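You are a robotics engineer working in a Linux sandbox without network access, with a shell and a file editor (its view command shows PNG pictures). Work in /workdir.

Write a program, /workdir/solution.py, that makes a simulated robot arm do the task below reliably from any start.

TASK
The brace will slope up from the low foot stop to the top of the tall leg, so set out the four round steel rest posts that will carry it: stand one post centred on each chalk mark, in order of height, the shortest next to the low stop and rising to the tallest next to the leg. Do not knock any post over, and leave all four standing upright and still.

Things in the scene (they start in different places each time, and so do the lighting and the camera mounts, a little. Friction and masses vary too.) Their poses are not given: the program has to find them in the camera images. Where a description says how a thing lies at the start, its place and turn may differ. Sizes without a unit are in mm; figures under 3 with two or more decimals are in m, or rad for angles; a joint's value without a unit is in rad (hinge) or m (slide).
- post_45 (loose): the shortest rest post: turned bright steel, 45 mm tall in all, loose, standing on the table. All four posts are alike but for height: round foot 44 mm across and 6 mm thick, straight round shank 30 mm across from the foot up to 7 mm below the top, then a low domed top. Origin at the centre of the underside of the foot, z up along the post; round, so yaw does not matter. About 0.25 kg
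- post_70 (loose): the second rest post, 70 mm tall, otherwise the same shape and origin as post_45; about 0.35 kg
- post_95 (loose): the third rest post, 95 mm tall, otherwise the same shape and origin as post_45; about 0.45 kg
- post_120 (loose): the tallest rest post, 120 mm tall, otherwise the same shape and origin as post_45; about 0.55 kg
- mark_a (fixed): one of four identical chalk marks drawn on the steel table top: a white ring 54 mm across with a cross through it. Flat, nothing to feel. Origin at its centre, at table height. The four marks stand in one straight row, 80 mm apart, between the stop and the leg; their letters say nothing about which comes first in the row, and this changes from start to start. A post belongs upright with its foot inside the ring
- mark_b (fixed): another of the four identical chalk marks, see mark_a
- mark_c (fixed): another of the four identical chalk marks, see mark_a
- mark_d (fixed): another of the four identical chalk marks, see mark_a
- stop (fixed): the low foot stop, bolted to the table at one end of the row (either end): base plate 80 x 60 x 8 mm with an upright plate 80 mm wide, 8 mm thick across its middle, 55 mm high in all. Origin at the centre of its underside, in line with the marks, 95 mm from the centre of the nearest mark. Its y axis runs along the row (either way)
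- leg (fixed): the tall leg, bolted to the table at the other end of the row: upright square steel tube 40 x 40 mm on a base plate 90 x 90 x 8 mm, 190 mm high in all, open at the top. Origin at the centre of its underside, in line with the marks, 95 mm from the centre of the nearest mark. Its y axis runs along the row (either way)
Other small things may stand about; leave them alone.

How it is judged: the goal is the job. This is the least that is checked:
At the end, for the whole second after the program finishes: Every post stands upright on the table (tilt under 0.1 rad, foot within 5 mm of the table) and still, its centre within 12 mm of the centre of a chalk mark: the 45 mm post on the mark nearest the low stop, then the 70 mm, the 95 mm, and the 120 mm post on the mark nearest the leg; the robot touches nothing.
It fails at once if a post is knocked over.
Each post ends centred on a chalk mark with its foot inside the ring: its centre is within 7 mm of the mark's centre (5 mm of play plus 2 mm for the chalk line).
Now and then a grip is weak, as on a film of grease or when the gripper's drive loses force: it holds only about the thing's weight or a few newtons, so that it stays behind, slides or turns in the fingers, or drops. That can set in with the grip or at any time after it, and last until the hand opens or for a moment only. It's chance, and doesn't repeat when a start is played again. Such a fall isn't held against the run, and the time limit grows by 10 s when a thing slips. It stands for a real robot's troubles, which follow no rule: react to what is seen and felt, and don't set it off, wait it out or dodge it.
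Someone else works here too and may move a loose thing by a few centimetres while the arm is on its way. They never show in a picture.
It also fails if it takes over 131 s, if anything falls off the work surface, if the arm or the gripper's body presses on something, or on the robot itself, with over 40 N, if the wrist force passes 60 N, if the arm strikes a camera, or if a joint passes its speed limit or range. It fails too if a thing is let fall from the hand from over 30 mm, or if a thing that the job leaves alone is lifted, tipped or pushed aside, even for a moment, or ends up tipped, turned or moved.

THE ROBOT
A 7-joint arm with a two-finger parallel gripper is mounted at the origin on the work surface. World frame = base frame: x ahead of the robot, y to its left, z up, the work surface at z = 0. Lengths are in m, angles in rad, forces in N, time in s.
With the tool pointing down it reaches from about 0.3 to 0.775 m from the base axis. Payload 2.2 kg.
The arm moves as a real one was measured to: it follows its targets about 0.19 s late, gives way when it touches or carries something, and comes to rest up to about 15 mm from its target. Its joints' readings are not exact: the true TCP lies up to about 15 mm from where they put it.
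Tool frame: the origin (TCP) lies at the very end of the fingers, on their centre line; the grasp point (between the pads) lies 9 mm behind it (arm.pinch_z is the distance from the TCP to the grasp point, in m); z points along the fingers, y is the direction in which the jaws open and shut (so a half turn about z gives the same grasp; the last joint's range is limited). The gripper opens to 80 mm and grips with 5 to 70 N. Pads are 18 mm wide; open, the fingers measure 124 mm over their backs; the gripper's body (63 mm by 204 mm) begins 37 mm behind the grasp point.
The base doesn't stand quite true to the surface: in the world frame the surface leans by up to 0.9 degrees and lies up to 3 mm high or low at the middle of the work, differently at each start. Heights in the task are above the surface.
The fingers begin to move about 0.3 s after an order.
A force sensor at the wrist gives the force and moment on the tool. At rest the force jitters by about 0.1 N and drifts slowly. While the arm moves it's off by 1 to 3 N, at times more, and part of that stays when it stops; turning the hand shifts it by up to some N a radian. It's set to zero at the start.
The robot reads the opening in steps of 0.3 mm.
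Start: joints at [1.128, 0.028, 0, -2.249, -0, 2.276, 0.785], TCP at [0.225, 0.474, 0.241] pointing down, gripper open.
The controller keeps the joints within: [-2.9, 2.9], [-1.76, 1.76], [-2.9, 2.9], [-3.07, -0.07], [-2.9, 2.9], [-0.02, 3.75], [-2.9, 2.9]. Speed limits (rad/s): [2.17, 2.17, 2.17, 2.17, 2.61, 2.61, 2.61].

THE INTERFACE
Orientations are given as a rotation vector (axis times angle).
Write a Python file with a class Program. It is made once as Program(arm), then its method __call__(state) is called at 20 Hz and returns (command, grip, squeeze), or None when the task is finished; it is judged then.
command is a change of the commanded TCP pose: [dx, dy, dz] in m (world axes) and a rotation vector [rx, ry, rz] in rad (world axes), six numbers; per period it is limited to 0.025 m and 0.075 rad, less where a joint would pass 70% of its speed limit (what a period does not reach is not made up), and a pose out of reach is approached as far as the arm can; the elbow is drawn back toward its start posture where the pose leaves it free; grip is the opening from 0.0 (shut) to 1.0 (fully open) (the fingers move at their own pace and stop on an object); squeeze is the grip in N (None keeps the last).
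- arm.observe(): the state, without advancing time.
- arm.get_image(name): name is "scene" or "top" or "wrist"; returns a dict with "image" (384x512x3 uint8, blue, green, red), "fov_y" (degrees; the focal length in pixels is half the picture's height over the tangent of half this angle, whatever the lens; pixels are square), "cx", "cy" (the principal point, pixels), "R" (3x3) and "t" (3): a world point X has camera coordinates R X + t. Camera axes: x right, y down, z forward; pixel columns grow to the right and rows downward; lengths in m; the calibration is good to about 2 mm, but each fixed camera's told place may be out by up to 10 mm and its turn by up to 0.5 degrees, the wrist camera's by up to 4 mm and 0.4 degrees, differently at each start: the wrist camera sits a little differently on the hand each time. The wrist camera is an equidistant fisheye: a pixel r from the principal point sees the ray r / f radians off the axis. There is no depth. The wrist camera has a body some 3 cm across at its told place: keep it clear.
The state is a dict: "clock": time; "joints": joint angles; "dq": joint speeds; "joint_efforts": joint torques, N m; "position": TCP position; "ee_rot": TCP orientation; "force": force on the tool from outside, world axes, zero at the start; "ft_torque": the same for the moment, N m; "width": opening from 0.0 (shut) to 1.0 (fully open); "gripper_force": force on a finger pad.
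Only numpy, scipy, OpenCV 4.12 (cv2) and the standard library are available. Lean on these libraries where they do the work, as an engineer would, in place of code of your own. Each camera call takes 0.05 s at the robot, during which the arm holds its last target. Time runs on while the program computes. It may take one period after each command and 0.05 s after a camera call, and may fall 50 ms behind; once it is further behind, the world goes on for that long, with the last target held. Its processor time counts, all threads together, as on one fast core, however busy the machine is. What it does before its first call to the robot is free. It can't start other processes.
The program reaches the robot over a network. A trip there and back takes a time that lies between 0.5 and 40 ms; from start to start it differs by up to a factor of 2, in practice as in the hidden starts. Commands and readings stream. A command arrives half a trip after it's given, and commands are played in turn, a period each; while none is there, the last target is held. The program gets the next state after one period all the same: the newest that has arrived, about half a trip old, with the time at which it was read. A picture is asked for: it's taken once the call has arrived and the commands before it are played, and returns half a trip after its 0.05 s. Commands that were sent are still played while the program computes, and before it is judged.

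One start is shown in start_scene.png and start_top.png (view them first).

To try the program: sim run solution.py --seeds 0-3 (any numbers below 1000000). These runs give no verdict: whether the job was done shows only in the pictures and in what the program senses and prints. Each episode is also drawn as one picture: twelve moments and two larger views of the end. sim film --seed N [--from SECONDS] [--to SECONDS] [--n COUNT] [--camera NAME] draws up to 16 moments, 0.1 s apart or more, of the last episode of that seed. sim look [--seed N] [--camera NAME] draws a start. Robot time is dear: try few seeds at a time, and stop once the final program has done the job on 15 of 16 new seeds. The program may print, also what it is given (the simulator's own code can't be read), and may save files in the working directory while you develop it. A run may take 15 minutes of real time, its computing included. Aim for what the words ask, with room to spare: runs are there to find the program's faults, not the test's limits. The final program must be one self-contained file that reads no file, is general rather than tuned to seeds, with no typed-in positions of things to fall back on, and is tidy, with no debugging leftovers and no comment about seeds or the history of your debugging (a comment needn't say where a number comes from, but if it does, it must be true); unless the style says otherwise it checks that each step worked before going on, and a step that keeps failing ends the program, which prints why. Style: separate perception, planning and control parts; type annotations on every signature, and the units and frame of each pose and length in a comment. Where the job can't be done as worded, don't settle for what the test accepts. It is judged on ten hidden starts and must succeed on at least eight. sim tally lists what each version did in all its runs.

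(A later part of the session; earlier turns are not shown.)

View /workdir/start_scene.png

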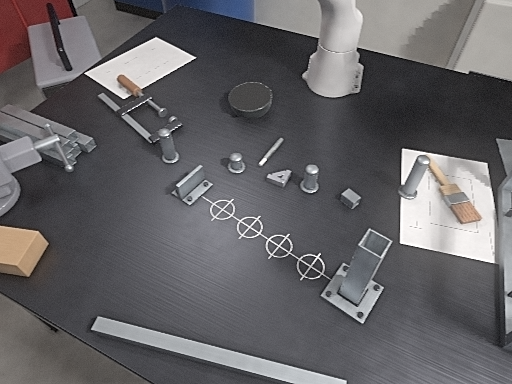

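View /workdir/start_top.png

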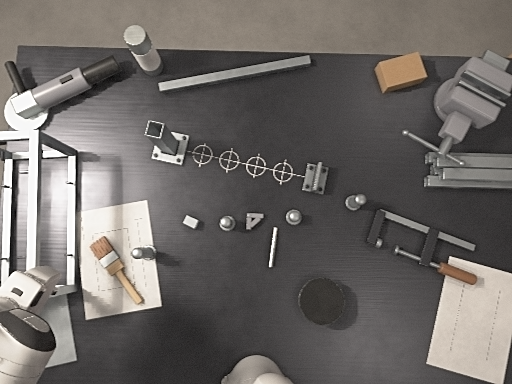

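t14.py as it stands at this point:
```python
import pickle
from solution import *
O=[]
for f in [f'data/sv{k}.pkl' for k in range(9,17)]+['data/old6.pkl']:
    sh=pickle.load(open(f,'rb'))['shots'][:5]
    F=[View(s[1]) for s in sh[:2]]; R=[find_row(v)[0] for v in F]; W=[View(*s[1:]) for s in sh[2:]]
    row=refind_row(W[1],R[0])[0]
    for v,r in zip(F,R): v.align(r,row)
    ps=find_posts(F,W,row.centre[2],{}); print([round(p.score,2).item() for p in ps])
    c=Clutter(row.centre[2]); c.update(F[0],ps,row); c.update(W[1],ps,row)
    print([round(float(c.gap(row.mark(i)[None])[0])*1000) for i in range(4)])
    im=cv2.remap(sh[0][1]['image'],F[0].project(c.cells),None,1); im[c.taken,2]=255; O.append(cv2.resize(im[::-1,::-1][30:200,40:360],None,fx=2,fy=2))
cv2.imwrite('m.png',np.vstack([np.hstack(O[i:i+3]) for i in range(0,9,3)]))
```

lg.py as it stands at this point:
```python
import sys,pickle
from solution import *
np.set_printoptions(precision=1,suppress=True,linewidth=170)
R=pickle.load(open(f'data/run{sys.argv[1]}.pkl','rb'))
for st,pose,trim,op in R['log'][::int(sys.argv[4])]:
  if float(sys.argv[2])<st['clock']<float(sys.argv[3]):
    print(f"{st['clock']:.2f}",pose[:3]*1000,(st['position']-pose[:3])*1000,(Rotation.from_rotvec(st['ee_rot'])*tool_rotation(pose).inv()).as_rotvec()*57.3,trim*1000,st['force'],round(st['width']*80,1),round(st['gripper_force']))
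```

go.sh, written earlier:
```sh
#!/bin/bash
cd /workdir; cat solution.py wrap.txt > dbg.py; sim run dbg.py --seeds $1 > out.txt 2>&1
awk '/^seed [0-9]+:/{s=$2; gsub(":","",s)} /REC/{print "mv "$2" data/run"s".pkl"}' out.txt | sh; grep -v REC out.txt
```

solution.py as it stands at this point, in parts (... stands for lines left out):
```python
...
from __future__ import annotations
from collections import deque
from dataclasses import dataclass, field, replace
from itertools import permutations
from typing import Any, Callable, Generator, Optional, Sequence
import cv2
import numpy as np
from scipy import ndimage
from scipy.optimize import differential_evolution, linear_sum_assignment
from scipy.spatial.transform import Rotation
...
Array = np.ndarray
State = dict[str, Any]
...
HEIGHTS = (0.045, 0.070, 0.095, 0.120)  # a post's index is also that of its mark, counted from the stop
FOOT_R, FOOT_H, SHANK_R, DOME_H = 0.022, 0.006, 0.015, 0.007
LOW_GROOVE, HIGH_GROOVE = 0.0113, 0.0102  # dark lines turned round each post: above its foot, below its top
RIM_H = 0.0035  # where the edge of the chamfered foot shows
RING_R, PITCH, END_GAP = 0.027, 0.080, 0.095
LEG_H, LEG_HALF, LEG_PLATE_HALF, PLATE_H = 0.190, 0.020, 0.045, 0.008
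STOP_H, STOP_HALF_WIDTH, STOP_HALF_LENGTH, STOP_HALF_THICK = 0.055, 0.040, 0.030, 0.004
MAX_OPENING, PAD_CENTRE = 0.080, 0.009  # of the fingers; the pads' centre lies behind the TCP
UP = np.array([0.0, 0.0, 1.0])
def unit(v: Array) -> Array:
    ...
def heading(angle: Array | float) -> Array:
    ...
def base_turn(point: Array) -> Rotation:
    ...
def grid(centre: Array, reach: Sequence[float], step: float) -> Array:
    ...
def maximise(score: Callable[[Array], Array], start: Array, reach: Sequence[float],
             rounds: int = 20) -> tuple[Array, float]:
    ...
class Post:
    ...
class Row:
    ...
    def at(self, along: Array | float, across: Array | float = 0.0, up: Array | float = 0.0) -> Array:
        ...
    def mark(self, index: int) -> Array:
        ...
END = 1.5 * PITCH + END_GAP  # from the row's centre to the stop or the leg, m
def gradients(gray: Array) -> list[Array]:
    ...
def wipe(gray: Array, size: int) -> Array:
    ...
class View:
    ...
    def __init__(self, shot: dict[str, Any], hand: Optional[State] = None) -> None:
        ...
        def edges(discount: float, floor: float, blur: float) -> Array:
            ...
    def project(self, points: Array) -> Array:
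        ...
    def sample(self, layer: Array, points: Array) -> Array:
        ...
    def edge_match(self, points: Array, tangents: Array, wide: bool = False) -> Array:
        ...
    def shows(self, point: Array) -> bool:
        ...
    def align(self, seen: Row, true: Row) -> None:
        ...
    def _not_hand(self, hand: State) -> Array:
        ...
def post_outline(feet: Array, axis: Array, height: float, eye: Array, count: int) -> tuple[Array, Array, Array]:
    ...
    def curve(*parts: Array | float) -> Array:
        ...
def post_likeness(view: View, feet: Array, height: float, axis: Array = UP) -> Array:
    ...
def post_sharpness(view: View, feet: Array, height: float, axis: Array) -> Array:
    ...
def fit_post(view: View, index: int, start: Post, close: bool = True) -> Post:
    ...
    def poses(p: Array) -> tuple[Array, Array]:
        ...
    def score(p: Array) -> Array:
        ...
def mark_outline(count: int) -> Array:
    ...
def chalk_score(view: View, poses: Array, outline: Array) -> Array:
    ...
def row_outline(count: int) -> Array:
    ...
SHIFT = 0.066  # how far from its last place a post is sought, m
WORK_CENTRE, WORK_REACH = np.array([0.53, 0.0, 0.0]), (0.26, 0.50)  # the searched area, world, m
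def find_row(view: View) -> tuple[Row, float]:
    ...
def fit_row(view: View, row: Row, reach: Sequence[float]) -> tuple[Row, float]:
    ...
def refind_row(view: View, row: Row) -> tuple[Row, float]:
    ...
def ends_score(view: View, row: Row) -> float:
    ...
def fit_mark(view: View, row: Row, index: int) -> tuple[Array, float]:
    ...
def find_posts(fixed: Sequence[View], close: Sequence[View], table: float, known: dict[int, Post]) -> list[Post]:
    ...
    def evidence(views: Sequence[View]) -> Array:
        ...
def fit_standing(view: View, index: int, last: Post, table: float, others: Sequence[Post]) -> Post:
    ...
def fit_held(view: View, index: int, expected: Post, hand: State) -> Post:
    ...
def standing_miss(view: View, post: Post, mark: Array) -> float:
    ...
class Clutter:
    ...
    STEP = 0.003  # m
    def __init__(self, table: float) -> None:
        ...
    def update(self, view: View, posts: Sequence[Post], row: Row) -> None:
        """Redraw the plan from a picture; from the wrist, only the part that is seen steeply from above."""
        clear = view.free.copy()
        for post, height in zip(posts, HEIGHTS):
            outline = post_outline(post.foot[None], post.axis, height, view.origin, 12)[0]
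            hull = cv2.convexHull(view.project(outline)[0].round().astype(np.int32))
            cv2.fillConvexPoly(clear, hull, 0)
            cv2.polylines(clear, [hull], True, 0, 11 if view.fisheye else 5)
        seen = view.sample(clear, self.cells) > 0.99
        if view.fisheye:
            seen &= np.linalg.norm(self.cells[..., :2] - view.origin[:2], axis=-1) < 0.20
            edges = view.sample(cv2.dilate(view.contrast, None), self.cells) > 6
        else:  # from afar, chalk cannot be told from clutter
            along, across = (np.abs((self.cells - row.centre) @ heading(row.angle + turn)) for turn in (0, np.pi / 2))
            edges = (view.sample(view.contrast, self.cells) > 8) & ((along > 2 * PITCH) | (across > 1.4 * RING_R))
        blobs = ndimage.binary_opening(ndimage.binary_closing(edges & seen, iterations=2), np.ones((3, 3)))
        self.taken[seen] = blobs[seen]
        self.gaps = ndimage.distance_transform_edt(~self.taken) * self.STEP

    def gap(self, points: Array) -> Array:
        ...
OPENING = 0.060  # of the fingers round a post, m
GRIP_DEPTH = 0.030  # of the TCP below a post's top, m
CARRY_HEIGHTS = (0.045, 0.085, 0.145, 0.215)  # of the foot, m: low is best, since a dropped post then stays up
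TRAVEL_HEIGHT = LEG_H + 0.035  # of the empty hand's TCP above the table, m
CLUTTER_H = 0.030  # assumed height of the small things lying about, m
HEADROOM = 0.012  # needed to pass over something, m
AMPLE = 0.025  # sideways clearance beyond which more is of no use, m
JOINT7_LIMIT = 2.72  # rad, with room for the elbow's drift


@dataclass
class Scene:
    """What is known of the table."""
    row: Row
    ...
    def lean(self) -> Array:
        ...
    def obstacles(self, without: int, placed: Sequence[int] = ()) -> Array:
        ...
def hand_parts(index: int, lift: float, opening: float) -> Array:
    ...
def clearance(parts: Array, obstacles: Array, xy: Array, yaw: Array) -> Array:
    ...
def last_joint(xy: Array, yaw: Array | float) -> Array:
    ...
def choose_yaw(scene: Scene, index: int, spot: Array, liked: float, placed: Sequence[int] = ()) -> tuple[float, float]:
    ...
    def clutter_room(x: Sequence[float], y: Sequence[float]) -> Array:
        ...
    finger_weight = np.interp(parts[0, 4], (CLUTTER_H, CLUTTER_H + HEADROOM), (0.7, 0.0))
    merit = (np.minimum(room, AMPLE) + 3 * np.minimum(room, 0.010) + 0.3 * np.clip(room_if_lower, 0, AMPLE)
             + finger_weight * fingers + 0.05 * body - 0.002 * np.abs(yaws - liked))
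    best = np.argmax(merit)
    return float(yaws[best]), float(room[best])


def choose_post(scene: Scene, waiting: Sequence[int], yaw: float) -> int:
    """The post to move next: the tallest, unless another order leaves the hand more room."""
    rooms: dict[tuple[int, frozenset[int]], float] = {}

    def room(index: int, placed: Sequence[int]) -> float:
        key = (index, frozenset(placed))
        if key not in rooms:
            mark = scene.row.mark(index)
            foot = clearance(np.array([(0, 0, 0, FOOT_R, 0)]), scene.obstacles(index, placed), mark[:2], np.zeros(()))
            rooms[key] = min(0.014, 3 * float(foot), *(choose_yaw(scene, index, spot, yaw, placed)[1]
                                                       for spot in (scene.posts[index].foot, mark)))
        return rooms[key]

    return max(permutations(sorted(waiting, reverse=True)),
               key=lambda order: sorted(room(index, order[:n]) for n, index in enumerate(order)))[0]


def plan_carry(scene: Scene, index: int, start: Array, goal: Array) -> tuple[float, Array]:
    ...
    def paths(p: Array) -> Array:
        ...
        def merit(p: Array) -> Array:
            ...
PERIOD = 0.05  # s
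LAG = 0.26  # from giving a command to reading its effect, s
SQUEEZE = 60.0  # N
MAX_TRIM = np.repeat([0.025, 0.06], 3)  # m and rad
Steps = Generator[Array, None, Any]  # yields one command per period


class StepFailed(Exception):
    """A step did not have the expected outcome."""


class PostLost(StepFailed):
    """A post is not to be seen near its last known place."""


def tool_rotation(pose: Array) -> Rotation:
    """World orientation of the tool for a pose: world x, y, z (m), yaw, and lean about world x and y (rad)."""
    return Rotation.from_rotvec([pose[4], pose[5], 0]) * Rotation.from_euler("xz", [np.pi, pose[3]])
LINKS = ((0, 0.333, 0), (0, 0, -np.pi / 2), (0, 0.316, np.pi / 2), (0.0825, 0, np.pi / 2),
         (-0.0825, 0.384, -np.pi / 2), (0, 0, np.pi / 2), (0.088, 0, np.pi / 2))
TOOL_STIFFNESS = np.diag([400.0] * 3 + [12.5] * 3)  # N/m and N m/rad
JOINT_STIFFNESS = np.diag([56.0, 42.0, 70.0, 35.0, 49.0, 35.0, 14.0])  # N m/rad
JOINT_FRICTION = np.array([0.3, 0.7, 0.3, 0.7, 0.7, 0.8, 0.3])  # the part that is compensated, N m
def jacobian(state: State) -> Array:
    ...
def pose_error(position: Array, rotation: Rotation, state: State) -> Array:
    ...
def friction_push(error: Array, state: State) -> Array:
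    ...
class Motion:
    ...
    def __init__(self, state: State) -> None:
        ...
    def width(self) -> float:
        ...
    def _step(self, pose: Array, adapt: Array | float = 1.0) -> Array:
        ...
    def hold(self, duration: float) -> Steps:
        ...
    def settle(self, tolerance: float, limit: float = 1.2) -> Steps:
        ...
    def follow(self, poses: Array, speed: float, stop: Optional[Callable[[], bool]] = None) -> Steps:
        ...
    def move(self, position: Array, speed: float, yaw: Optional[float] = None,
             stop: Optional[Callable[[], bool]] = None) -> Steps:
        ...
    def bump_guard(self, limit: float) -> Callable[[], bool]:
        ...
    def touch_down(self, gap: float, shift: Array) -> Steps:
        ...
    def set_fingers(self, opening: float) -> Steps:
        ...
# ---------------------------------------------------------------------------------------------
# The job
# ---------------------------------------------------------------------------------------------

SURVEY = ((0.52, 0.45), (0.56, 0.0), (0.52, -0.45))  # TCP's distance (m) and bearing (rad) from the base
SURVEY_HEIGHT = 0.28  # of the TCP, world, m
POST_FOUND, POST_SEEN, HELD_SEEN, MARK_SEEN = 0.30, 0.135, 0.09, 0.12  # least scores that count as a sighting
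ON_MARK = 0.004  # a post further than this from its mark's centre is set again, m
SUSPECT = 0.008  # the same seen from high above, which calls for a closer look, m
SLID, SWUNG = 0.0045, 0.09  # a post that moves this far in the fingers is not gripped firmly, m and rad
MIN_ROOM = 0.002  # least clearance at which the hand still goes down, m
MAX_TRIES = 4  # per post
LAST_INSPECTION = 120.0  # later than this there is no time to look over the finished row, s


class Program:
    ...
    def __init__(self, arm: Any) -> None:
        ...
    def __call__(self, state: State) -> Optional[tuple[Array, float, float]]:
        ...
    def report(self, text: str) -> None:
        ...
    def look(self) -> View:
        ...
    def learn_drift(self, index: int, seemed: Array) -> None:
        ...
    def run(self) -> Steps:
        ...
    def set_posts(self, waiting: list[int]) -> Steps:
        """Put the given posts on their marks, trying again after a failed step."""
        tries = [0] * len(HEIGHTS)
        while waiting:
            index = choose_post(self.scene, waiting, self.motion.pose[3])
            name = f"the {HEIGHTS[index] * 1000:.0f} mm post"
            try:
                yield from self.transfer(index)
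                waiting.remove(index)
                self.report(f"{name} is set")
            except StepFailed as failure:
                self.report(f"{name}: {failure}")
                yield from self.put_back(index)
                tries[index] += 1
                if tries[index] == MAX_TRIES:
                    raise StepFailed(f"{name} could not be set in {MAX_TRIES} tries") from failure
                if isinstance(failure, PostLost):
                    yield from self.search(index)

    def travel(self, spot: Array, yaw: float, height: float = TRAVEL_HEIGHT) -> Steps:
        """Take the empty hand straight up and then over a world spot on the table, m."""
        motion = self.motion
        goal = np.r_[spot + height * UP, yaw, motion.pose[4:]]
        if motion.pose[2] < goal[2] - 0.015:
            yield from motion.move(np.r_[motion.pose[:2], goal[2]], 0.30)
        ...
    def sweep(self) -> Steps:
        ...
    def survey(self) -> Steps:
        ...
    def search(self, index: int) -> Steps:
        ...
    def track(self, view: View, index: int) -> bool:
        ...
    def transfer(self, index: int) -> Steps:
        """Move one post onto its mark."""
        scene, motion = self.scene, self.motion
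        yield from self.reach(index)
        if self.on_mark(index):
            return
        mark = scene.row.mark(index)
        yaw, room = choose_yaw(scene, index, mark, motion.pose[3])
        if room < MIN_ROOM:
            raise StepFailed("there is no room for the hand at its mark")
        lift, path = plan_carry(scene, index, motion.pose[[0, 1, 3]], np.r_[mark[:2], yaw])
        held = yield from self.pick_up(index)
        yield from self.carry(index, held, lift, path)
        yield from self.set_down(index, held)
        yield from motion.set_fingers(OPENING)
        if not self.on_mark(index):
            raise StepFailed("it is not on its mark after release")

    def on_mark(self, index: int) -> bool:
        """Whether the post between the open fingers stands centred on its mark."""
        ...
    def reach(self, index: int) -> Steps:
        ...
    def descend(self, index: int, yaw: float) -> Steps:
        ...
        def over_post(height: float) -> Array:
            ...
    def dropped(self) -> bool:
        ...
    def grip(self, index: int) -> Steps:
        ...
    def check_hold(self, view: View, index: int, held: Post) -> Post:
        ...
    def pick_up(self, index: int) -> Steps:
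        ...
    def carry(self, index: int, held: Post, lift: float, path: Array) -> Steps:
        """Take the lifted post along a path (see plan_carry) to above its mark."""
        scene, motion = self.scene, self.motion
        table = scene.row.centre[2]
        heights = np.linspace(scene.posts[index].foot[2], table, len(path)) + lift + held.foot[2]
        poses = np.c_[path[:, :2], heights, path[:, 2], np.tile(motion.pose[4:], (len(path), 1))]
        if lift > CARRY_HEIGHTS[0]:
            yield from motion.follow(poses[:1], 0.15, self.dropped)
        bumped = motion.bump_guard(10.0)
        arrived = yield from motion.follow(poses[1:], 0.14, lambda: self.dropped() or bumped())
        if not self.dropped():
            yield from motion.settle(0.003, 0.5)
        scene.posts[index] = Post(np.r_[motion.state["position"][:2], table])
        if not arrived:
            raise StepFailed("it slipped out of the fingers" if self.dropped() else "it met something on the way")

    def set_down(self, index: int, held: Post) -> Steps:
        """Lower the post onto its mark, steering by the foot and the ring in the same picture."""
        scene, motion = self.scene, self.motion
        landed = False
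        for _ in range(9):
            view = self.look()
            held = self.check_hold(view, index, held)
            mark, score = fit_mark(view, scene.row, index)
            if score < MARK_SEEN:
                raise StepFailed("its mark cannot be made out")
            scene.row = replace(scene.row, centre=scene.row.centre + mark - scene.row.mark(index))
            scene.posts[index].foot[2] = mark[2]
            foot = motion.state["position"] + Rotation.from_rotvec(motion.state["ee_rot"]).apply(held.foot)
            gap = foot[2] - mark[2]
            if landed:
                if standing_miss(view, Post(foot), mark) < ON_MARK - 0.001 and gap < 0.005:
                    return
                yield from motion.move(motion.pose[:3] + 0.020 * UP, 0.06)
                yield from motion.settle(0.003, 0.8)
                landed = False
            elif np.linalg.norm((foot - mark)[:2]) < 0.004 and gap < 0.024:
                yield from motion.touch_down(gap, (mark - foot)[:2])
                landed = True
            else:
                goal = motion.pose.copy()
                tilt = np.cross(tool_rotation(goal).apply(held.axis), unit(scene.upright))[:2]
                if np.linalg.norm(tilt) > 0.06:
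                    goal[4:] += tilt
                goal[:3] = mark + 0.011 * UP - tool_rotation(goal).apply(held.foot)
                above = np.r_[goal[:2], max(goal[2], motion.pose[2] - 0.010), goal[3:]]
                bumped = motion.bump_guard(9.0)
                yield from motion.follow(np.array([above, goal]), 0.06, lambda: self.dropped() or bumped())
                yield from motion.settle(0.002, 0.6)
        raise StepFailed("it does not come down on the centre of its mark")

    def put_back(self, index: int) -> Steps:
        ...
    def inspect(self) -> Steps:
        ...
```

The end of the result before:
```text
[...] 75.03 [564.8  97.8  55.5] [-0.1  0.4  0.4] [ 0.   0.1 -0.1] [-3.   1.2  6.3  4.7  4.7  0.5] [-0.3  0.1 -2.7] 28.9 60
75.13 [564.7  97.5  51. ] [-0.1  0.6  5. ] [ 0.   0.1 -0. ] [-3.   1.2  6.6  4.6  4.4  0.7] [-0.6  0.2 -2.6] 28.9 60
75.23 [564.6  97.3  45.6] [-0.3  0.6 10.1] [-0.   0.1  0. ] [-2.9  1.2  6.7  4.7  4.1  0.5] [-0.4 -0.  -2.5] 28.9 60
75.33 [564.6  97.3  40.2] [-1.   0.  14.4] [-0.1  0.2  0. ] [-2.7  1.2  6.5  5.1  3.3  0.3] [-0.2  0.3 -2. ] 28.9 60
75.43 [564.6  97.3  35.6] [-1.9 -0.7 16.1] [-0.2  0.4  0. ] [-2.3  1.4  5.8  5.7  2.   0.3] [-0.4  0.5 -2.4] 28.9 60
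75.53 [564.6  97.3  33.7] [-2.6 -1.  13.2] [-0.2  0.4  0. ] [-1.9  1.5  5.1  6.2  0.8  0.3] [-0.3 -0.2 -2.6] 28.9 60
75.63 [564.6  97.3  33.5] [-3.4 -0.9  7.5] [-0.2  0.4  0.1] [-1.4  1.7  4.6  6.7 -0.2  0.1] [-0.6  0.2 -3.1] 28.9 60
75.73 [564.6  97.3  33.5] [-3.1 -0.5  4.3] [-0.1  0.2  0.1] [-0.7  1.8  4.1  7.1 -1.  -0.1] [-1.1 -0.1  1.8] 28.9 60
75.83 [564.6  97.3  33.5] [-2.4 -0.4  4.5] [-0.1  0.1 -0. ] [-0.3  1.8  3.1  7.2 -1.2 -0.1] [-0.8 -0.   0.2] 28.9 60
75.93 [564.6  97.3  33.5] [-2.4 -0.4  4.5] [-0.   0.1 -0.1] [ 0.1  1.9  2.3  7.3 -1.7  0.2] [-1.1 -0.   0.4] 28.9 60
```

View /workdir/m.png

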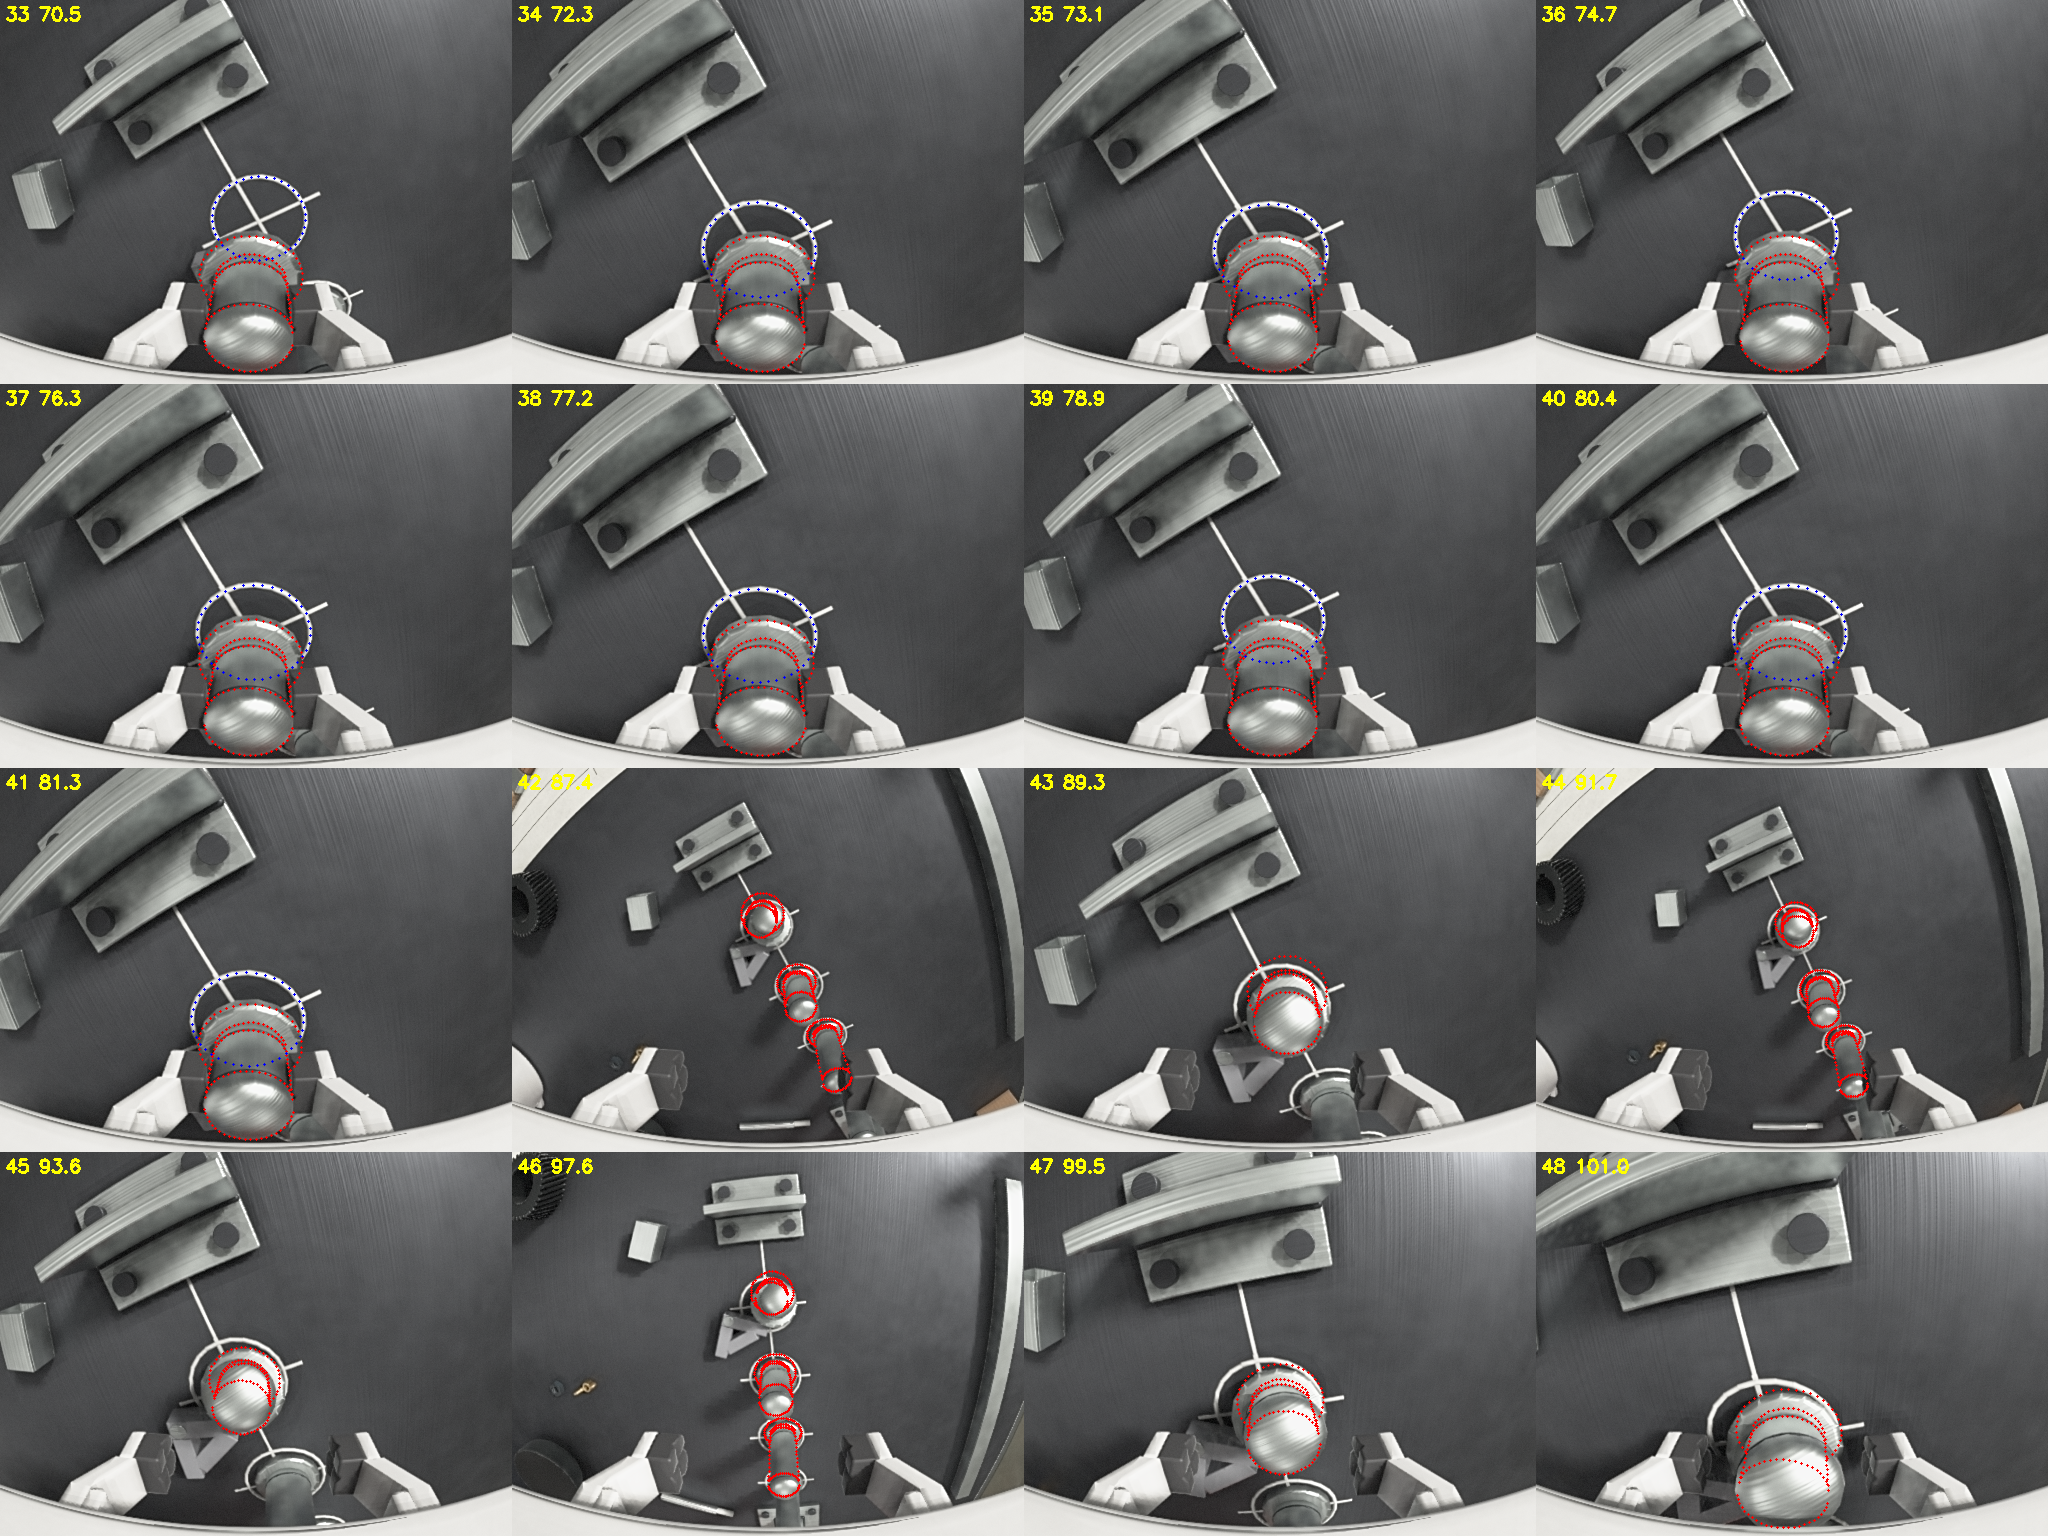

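```bash
cd /workdir; python3 - <<'E'
exec(open('ed.py').read())
rep('''            edges = view.sample(cv2.dilate(view.contrast, None), self.cells) > 6
''','''            edges = view.sample(cv2.dilate(view.contrast, None), self.cells) > 6
            for index in range(len(HEIGHTS)):  # where chalk lines cross, they are too thick to be wiped out
                for along, across in ((0, 0), (RING_R, 0), (-RING_R, 0), (0, RING_R), (0, -RING_R)):
                    crossing = row.at((index - 1.5) * PITCH + along, across)
                    edges[edges] = np.linalg.norm(self.cells[edges][:, :2] - crossing[:2], axis=-1) > 0.008
''')
rep('''def choose_post(''','''def choose_aim(scene: Scene, index: int) -> Array:
    """World offset (m) from a mark's centre for the foot: none, unless clutter crowds the ring."""
    mark = scene.row.mark(index)
    if scene.clutter.gap(mark[None])[0] > FOOT_R + 0.002:
        return np.zeros(3)
    offsets = MAX_NUDGE * heading(np.linspace(0, 2 * np.pi, 24))
    return offsets[np.argmax(scene.clutter.gap(mark + offsets))]


def choose_post(''')
rep("JOINT7_LIMIT =","MAX_NUDGE = 0.003  # off a mark's centre, which keeps the foot inside the ring, m\nJOINT7_LIMIT =")
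rep("ON_MARK = 0.004  # a post further than this from its mark's centre is set again, m","CENTRED = 0.003  # a post is released only this near its mark's centre, or a little more if nudged, m\nON_MARK = 0.005  # the play of a foot inside its ring; a released post further out is set again, m")
rep("SUSPECT = 0.008","SUSPECT = 0.009")
rep('''class PostLost(''','''class MarkBlocked(StepFailed):
    """Something that must be left alone lies where a post belongs."""


class PostLost(''')
rep('''        yield from self.set_down(index, held)
''','''        try:
            yield from self.set_down(index, held)
        except MarkBlocked:
            yield from motion.move(motion.pose[:3] + lift * UP, 0.08)
            yield from self.carry(index, held, lift, path[::-1])
            raise
''')
rep('''        tries = [0] * len(HEIGHTS)
        while waiting:''','''        tries, blocked = [0] * len(HEIGHTS), []
        while waiting:''')
rep('''                    yield from self.search(index)

''','''                    yield from self.search(index)
                if isinstance(failure, MarkBlocked):
                    waiting.remove(index)
                    blocked.append(name)
        if blocked:
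            raise StepFailed(f"something lies on the mark for {' and '.join(blocked)}")

''')
rep("        landed = False\n        for _ in range(9):","        aim = choose_aim(scene, index)\n        landed, obstructions = False, 0\n        for _ in range(10):")
rep('''                if standing_miss(view, Post(foot), mark) < ON_MARK - 0.001 and gap < 0.005:
                    return
''','''                if gap > 0.006:
                    obstructions += 1
                elif standing_miss(view, Post(foot), mark) < CENTRED + np.linalg.norm(aim) / 2:
                    return
                if obstructions == 2:
                    raise MarkBlocked("its foot comes to rest on something above the table")
''')
rep('''np.linalg.norm((foot - mark)[:2]) < 0.004 and gap < 0.024:
                yield from motion.touch_down(gap, (mark - foot)[:2])''','''np.linalg.norm((mark + aim - foot)[:2]) < 0.004 and gap < 0.024:
                yield from motion.touch_down(gap, (mark + aim - foot)[:2])''')
rep("goal[:3] = mark + 0.011 * UP","goal[:3] = mark + aim + 0.011 * UP")
rep("bumped = motion.bump_guard(9.0)","bumped = motion.bump_guard(4.0)")
rep('''                yield from motion.settle(0.002, 0.6)
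''','''                yield from motion.settle(0.002, 0.6)
                landed = bumped()
''')
rep("Take the lifted post along a path (see plan_carry) to above its mark.","Take the lifted post along a path (see plan_carry), its foot lift (m) above the table.")
save()
E
python3 t14.py | awk 'NR%2==0'; ./go.sh 13-16
```

```text
[44, 124, 90, 46]
[42, 27, 62, 49]
[40, 120, 132, 58]
[47, 113, 48, 8]
[60, 140, 121, 41]
[59, 139, 117, 37]
[59, 99, 99, 39]
[62, 130, 83, 40]
[43, 123, 134, 59]
seed 13: ran (92.13 s, 11.48 s of it while the program computed)
  peaks (forces smoothed over 0.04 s; joint_speed as a share of its limit): {'wrist_N': 7.15, 'joint_speed': 0.54}; upsets: ['post_45 was moved 32 mm at 29.7 s']
  printed:
      22.9 s  the 120 mm post is set
      39.8 s  the 95 mm post is set
      50.7 s  the grip is weak; taking a new one
      64.6 s  the 70 mm post is set
      86.7 s  the 45 mm post is set
      89.8 s  distances from the marks, mm: 0.6, 1.6, 2.7, 2.2
      89.8 s  all four posts stand on their marks
seed 14: ran (83.3 s, 10.72 s of it while the program computed)
  peaks (forces smoothed over 0.04 s; joint_speed as a share of its limit): {'wrist_N': 6.98, 'joint_speed': 0.52}
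  printed:
      23.4 s  the 120 mm post is set
      39.8 s  the 95 mm post is set
      55.8 s  the 70 mm post is set
      77.9 s  the 45 mm post is set
      81.0 s  distances from the marks, mm: 1.3, 2.6, 1.6, 4.4
      81.0 s  all four posts stand on their marks
seed 15: ran (84.81 s, 11.13 s of it while the program computed)
  peaks (forces smoothed over 0.04 s; joint_speed as a share of its limit): {'wrist_N': 7.17, 'joint_speed': 0.48}
  printed:
      26.6 s  the 120 mm post is set
      43.0 s  the 95 mm post is set
      60.4 s  the 70 mm post is set
      79.3 s  the 45 mm post is set
      82.4 s  distances from the marks, mm: 2.5, 0.0, 1.5, 2.6
      82.4 s  all four posts stand on their marks
seed 16: ran (85.64 s, 10.8 s of it while the program computed)
  peaks (forces smoothed over 0.04 s; joint_speed as a share of its limit): {'wrist_N': 6.98, 'joint_speed': 0.54}; upsets: ['post_45 was moved 20 mm at 30.1 s']
  printed:
      25.7 s  the 120 mm post is set
      43.1 s  the 95 mm post is set
      60.4 s  the 70 mm post is set
      80.2 s  the 45 mm post is set
      83.3 s  distances from the marks, mm: 2.9, 3.5, 1.2, 0.8
      83.3 s  all four posts stand on their marks
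seed 13 drawn, picture: /workdir/pics/film_39_13.png
seed 14 drawn, picture: /workdir/pics/film_39_14.png
seed 15 drawn, picture: /workdir/pics/film_39_15.png
seed 16 drawn, picture: /workdir/pics/film_39_16.png
4 run
```

View /workdir/pics/film_39_13.png

```bash
cd /workdir; cat > sm.py <<'E'
import sys,pickle
from solution import *
np.set_printoptions(precision=1,suppress=True,linewidth=170)
O=[]
for k in sys.argv[1:]:
    R=pickle.load(open(f'data/run{k}.pkl','rb')); ev=R['ev']; print('seed',k)
    mins={}
    for name,n,i,p,ax,sc,x in ev:
        if name!='plan_carry': mins.setdefault(name,[]).append(sc)
    print({a:np.round(np.sort(b)[:3]*100).astype(int).tolist() for a,b in mins.items()})
    last={}
    for a,b in zip(ev,ev[1:]):
        if a[0]=='fit_mark' and b[0]=='fit_standing' and a[1]==b[1]:
            v=View(*R['shots'][a[1]][1:]); last[a[2]]=round(standing_miss(v,Post(b[3]),a[3])*1000,1)
    print(' released miss',last,'looks while held',[sum(e[0]=='fit_held' and e[2]==i for e in ev) for i in range(4)])
    img=None
    for name,n,i,p,ax,sc,x in ev:
        if name=='plan_carry':
            if img is None: img=np.dstack([ax*90]*3).astype(np.uint8)[::-1,::-1]; img=cv2.resize(img,None,fx=2,fy=2,interpolation=0)
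            f=lambda q:(int((.6-q[1])/.0015),int((.89-q[0])/.0015))
            c=[(255,255,0),(0,255,0),(0,255,255),(0,0,255)][i]
            for o in x:
                if o[2]<1: cv2.circle(img,f(o),int(o[2]/.0015),(200,200,200))
            cv2.polylines(img,[np.array([f(q) for q in p])],False,c)
            for q in p[[0,13,26,39]]: cv2.line(img,f(q),f(q[:2]+.03*heading(q[2])[:2]),c)
            parts=np.vstack([hand_parts(i,sc,.03),(0,0,0,FOOT_R,sc-.01)])
            print('  carry',i,sc,'room',round(clearance(parts,x,p[:,:2],p[:,2]).min()*1000),'pick room',round(clearance(hand_parts(i,0,OPENING),x,p[:1,:2],p[:1,2])[0]*1000),'yaw',p[[0,-1],2]*57.3)
    O.append(img[60:420])
while len(O)%2: O.append(O[0]*0)
cv2.imwrite('m.png',np.vstack([np.hstack(O[i:i+2]) for i in range(0,len(O),2)]))
E
python3 sm.py 13 14 15 16; python3 lg.py 13 47.5 52 2
```

View /workdir/m.png

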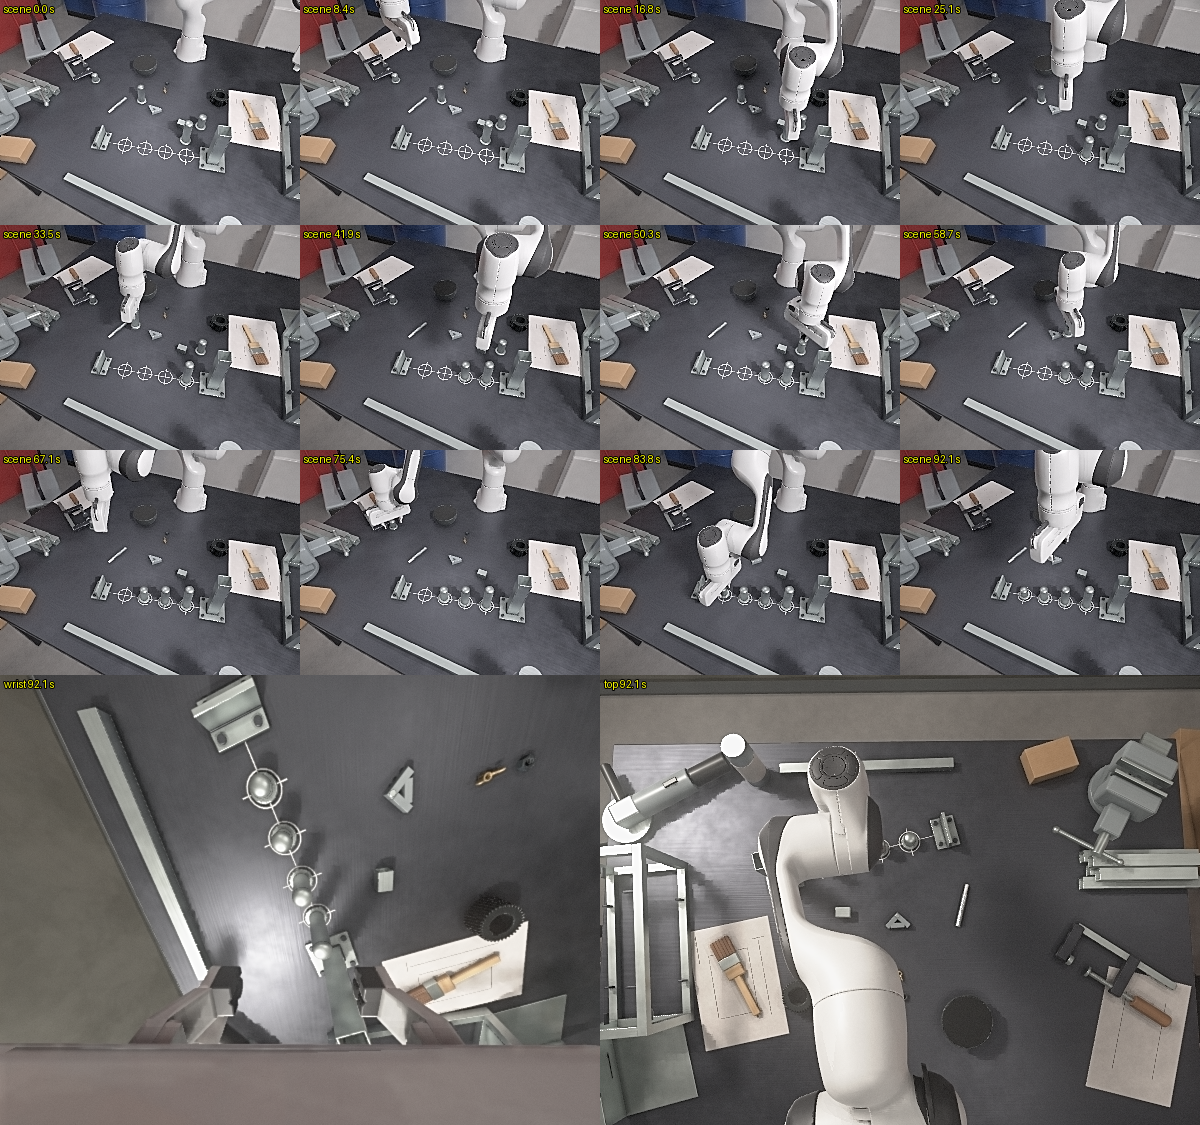

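```text
seed 13
{'refind_row': [28, 46], 'find_posts': [49, 51, 53], 'fit_standing': [16, 17, 19], 'fit_held': [20, 20, 20], 'fit_mark': [15, 19, 21]}
 released miss {3: 1.4, 2: 1.4, 1: 1.7, 0: 1.2} looks while held [4, 4, 4, 4]
  carry 3 0.045 room 29 pick room 29 yaw [-66.8 -66.1]
  carry 2 0.045 room 42 pick room 190 yaw [-77.1 -78.5]
  carry 1 0.045 room 28 pick room 28 yaw [-25.  -54.2]
  carry 0 0.045 room 26 pick room 26 yaw [-122.1  -97.7]
seed 14
{'refind_row': [26, 48], 'find_posts': [49, 52, 56], 'fit_standing': [21, 21, 22], 'fit_held': [19, 19, 20], 'fit_mark': [21, 22, 24]}
 released miss {3: 1.2, 2: 2.0, 1: 2.2, 0: 0.8} looks while held [4, 4, 4, 4]
  carry 3 0.045 room 29 pick room 110 yaw [-63.9 -67.8]
  carry 2 0.045 room 42 pick room 52 yaw [-68.  -69.4]
  carry 1 0.045 room 30 pick room 31 yaw [-64.2 -65.4]
  carry 0 0.045 room 27 pick room 35 yaw [ 60.8 -84. ]
seed 15
{'refind_row': [29, 50], 'find_posts': [47, 53, 55], 'fit_standing': [21, 21, 22], 'fit_held': [17, 18, 18], 'fit_mark': [21, 23, 27]}
 released miss {3: 2.5, 2: 2.0, 1: 1.7, 0: 0.2} looks while held [4, 4, 4, 4]
  carry 3 0.045 room 31 pick room 94 yaw [-57.8 -64.3]
  carry 2 0.045 room 28 pick room 33 yaw [-66.9 -66.2]
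  carry 1 0.045 room 38 pick room 38 yaw [-83.2 -70.8]
  carry 0 0.045 room 26 pick room 26 yaw [-71.1 -74.9]
seed 16
{'refind_row': [28, 47], 'find_posts': [40, 50, 52], 'fit_standing': [21, 21, 21], 'fit_held': [14, 17, 18], 'fit_mark': [25, 26, 27]}
 released miss {3: 1.1, 2: 1.4, 1: 2.2, 0: 0.6} looks while held [4, 5, 4, 4]
  carry 3 0.045 room 22 pick room 22 yaw [-38.5 -63.3]
  carry 2 0.045 room 29 pick room 124 yaw [-63.2 -64.3]
  carry 1 0.045 room 42 pick room 99 yaw [-51.5 -57. ]
  carry 0 0.045 room 45 pick room 68 yaw [-70.2 -69.3]
47.53 [470.2 200.2  50.4] [-2.8  0.  16.4] [ 0.  -0.1 -0.1] [ 0.1  1.5 -0.3 -3.7 -5.9 -2.4] [ 0.8  0.7 -0.1] 60.1 0
47.63 [470.3 200.1  48.3] [-3.3 -0.1 11.6] [ 0.   0.  -0.1] [ 0.5  1.6 -0.5 -3.7 -6.  -2.1] [1.3 0.1 0.2] 60.1 0
47.73 [470.3 200.1  48.2] [-3.1 -0.2  5.7] [ 0.   0.1 -0.2] [ 0.9  1.6 -0.6 -3.7 -6.1 -1.7] [ 1.3  0.1 -0. ] 60.1 0
47.83 [470.3 200.1  48.2] [-2.5 -0.2  1.2] [-0.   0.1 -0.2] [ 1.3  1.7 -0.7 -3.7 -6.5 -1.2] [0.7 0.3 0. ] 60.1 0
47.93 [470.3 200.1  48.2] [-1.7 -0.1 -1.2] [-0.   0.2 -0.2] [ 1.6  1.7 -0.4 -3.5 -7.1 -0.5] [0.7 0.7 0. ] 60.1 0
48.03 [470.3 200.1  48.2] [-0.8  0.2 -1.7] [-0.   0.2 -0.2] [ 1.7  1.6 -0.2 -3.4 -7.5 -0.1] [1.  0.2 0.2] 60.1 0
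48.59 [470.3 200.1  48.2] [ 0.6  0.8 -0.9] [ 0.   0.  -0.2] [ 1.7  1.6 -0.2 -3.4 -7.5 -0.1] [0.9 0.7 0.3] 60.1 0
48.69 [470.3 200.1  48.2] [ 0.6  0.8 -0.9] [ 0.   0.  -0.2] [ 1.7  1.6 -0.2 -3.4 -7.5 -0.1] [0.8 0.5 0.2] 60.1 0
48.79 [470.3 200.1  48.2] [ 0.7  0.8 -0.9] [ 0.   0.  -0.2] [ 1.7  1.6 -0.2 -3.4 -7.5 -0.1] [0.9 0.5 0.1] 60.1 0
48.89 [470.3 200.1  48.2] [ 0.7  0.8 -0.9] [ 0.   0.  -0.2] [ 1.7  1.6 -0.2 -3.4 -7.5 -0.1] [ 0.9  0.4 -0.1] 55.3 0
48.99 [470.3 200.1  48.2] [ 0.7  0.7 -0.9] [ 0.   0.  -0.2] [ 1.7  1.6 -0.2 -3.4 -7.5 -0.1] [ 0.8  0.5 -0. ] 46.0 0
49.09 [470.3 200.1  48.2] [ 0.8  0.6 -0.9] [ 0.   0.  -0.1] [ 1.7  1.6 -0.2 -3.4 -7.5 -0.1] [0.9 0.6 0.1] 36.2 0
49.19 [470.3 200.1  48.2] [ 0.9  0.6 -0.7] [ 0.  -0.  -0.1] [ 1.7  1.6 -0.2 -3.4 -7.5 -0.1] [ 0.9  0.4 -0.4] 28.9 60
49.29 [470.3 200.1  48.2] [ 0.9  0.6 -0.7] [ 0.  -0.  -0.1] [ 1.7  1.6 -0.2 -3.4 -7.5 -0.1] [0.8 0.5 0. ] 28.9 60
49.39 [470.3 200.1  49.2] [ 0.9  0.6 -1.8] [ 0.  -0.  -0.1] [ 1.4  1.5 -0.  -3.6 -7.4  0.5] [ 1.1  0.7 -0.5] 29.4 14
49.49 [470.3 200.1  54. ] [ 0.9  0.6 -6.6] [ 0.  -0.  -0.1] [ 1.2  1.3  0.1 -3.6 -7.3  0.9] [ 0.8  0.8 -0.6] 29.4 11
49.59 [470.3 200.1  61.3] [  1.    0.6 -13.9] [ 0.  -0.  -0.1] [ 1.   1.2  0.3 -3.7 -7.3  1.3] [ 1.1  0.9 -1. ] 29.4 11
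49.69 [470.3 200.1  68.8] [  1.3   0.7 -20.7] [ 0.  -0.1 -0.1] [ 0.8  1.1  0.9 -3.9 -7.   1.7] [ 0.3  0.4 -1.5] 29.4 11
49.79 [470.3 200.1  76.3] [  1.9   0.5 -25.2] [ 0.  -0.1 -0.1] [ 0.5  1.   2.  -4.  -6.7  2. ] [ 0.5  0.1 -1.6] 29.4 11
49.89 [470.3 200.1  83.8] [  2.6   0.5 -26.6] [-0.  -0.  -0.1] [ 0.2  1.   3.  -3.9 -6.6  2.2] [ 0.4 -0.1 -1.3] 29.4 11
49.99 [470.3 200.1  90.2] [  3.5   0.8 -24.5] [-0.1 -0.  -0.1] [-0.2  0.9  3.7 -3.8 -6.6  2.4] [ 0.9  0.  -1.6] 29.2 11
50.09 [470.3 200.1  93. ] [  4.6   1.1 -17.5] [-0.1 -0.1 -0.1] [-0.6  0.8  4.2 -3.6 -6.4  2.5] [1.2 1.1 0. ] 20.9 0
50.19 [470.3 200.1  93.2] [ 5.7  1.4 -7.7] [-0.  -0.3 -0.1] [-1.2  0.6  4.4 -3.6 -5.9  2.7] [1.1 0.8 0.2] 3.8 0
50.29 [470.3 200.1  93.2] [ 5.8  1.3 -0.2] [ 0.  -0.5 -0.1] [-2.   0.4  4.3 -3.6 -4.7  2.9] [1.4 0.7 0.2] 0.5 0
50.39 [470.3 200.1  93.2] [4.8 0.8 3.4] [ 0.  -0.6 -0.1] [-2.9  0.3  3.6 -3.7 -2.9  3.1] [0.8 0.6 0.7] 0.5 0
50.49 [470.3 200.1  93.2] [3.2 0.2 3.8] [ 0.  -0.5 -0. ] [-3.4  0.3  2.8 -3.8 -1.2  3.1] [0.8 0.4 0. ] 0.5 0
50.59 [470.3 200.1  93.2] [ 1.3 -0.6  2.5] [-0.1 -0.3  0. ] [-3.6  0.4  2.4 -3.5 -0.4  3.1] [ 0.6  0.6 -0.3] 0.5 0
50.69 [470.3 200.1  93.2] [-0.2 -1.3  1.4] [-0.1 -0.1  0. ] [-3.6  0.6  2.3 -3.2 -0.2  3.1] [ 0.8  0.5 -0.1] 0.5 0
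50.79 [470.3 200.1  93.2] [-0.6 -1.4  1.1] [-0.2 -0.1  0. ] [-3.6  0.6  2.3 -3.2 -0.2  3.1] [1.2 0.7 0.3] 0.5 0
50.89 [470.3 200.1  93.2] [-0.6 -1.4  1.1] [-0.2 -0.1  0.1] [-3.6  0.6  2.3 -3.2 -0.2  3.1] [ 1.   0.6 -0.2] 0.5 0
50.99 [470.3 200.1  93.2] [-0.6 -1.4  1.1] [-0.2 -0.1  0.1] [-3.6  0.6  2.3 -3.2 -0.2  3.1] [ 0.7  0.6 -0.2] 0.5 0
51.09 [470.3 200.1  93.2] [-0.6 -1.4  1.1] [-0.2 -0.1  0.1] [-3.6  0.6  2.3 -3.2 -0.2  3.1] [1.1 0.6 0.1] 5.3 0
51.19 [470.3 200.1  93.2] [-0.6 -1.4  1.1] [-0.2 -0.1  0.1] [-3.6  0.6  2.3 -3.2 -0.2  3.1] [ 1.   0.6 -0. ] 14.3 0
51.29 [470.3 200.1  93.2] [-0.6 -1.4  1.1] [-0.2 -0.1  0.1] [-3.6  0.6  2.3 -3.2 -0.2  3.1] [0.8 0.5 0.4] 24.4 0
51.39 [470.3 200.1  93.2] [-0.6 -1.4  1.1] [-0.2 -0.1  0.1] [-3.6  0.6  2.3 -3.2 -0.2  3.1] [ 1.   0.7 -0.1] 34.2 0
51.49 [470.3 200.1  93.2] [-0.6 -1.4  1.1] [-0.2 -0.1  0.1] [-3.6  0.6  2.3 -3.2 -0.2  3.1] [ 1.   0.7 -0. ] 44.3 0
51.59 [470.3 200.1  93.2] [-0.6 -1.4  1.1] [-0.2 -0.1  0.1] [-3.6  0.6  2.3 -3.2 -0.2  3.1] [0.7 0.7 0. ] 54.1 0
51.69 [470.3 200.1  93.2] [-0.6 -1.4  1.1] [-0.2 -0.1  0.1] [-3.6  0.6  2.3 -3.2 -0.2  3.1] [0.6 0.8 0.1] 59.3 0
51.79 [470.3 200.1  93.2] [-0.6 -1.4  1.1] [-0.2 -0.1  0.1] [-3.6  0.6  2.3 -3.2 -0.2  3.1] [0.9 0.7 0.1] 59.8 0
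51.89 [470.3 200.1  93. ] [-0.6 -1.5  1.3] [-0.2 -0.1  0.1] [-3.4  1.   2.  -2.4  0.2  2.6] [1.  0.6 0.1] 60.1 0
51.99 [470.2 200.4  92.5] [-0.5 -1.8  1.8] [-0.2 -0.1  0.1] [-3.3  1.2  1.8 -1.9  0.6  2.3] [ 0.7  0.6 -0. ] 60.1 0
```

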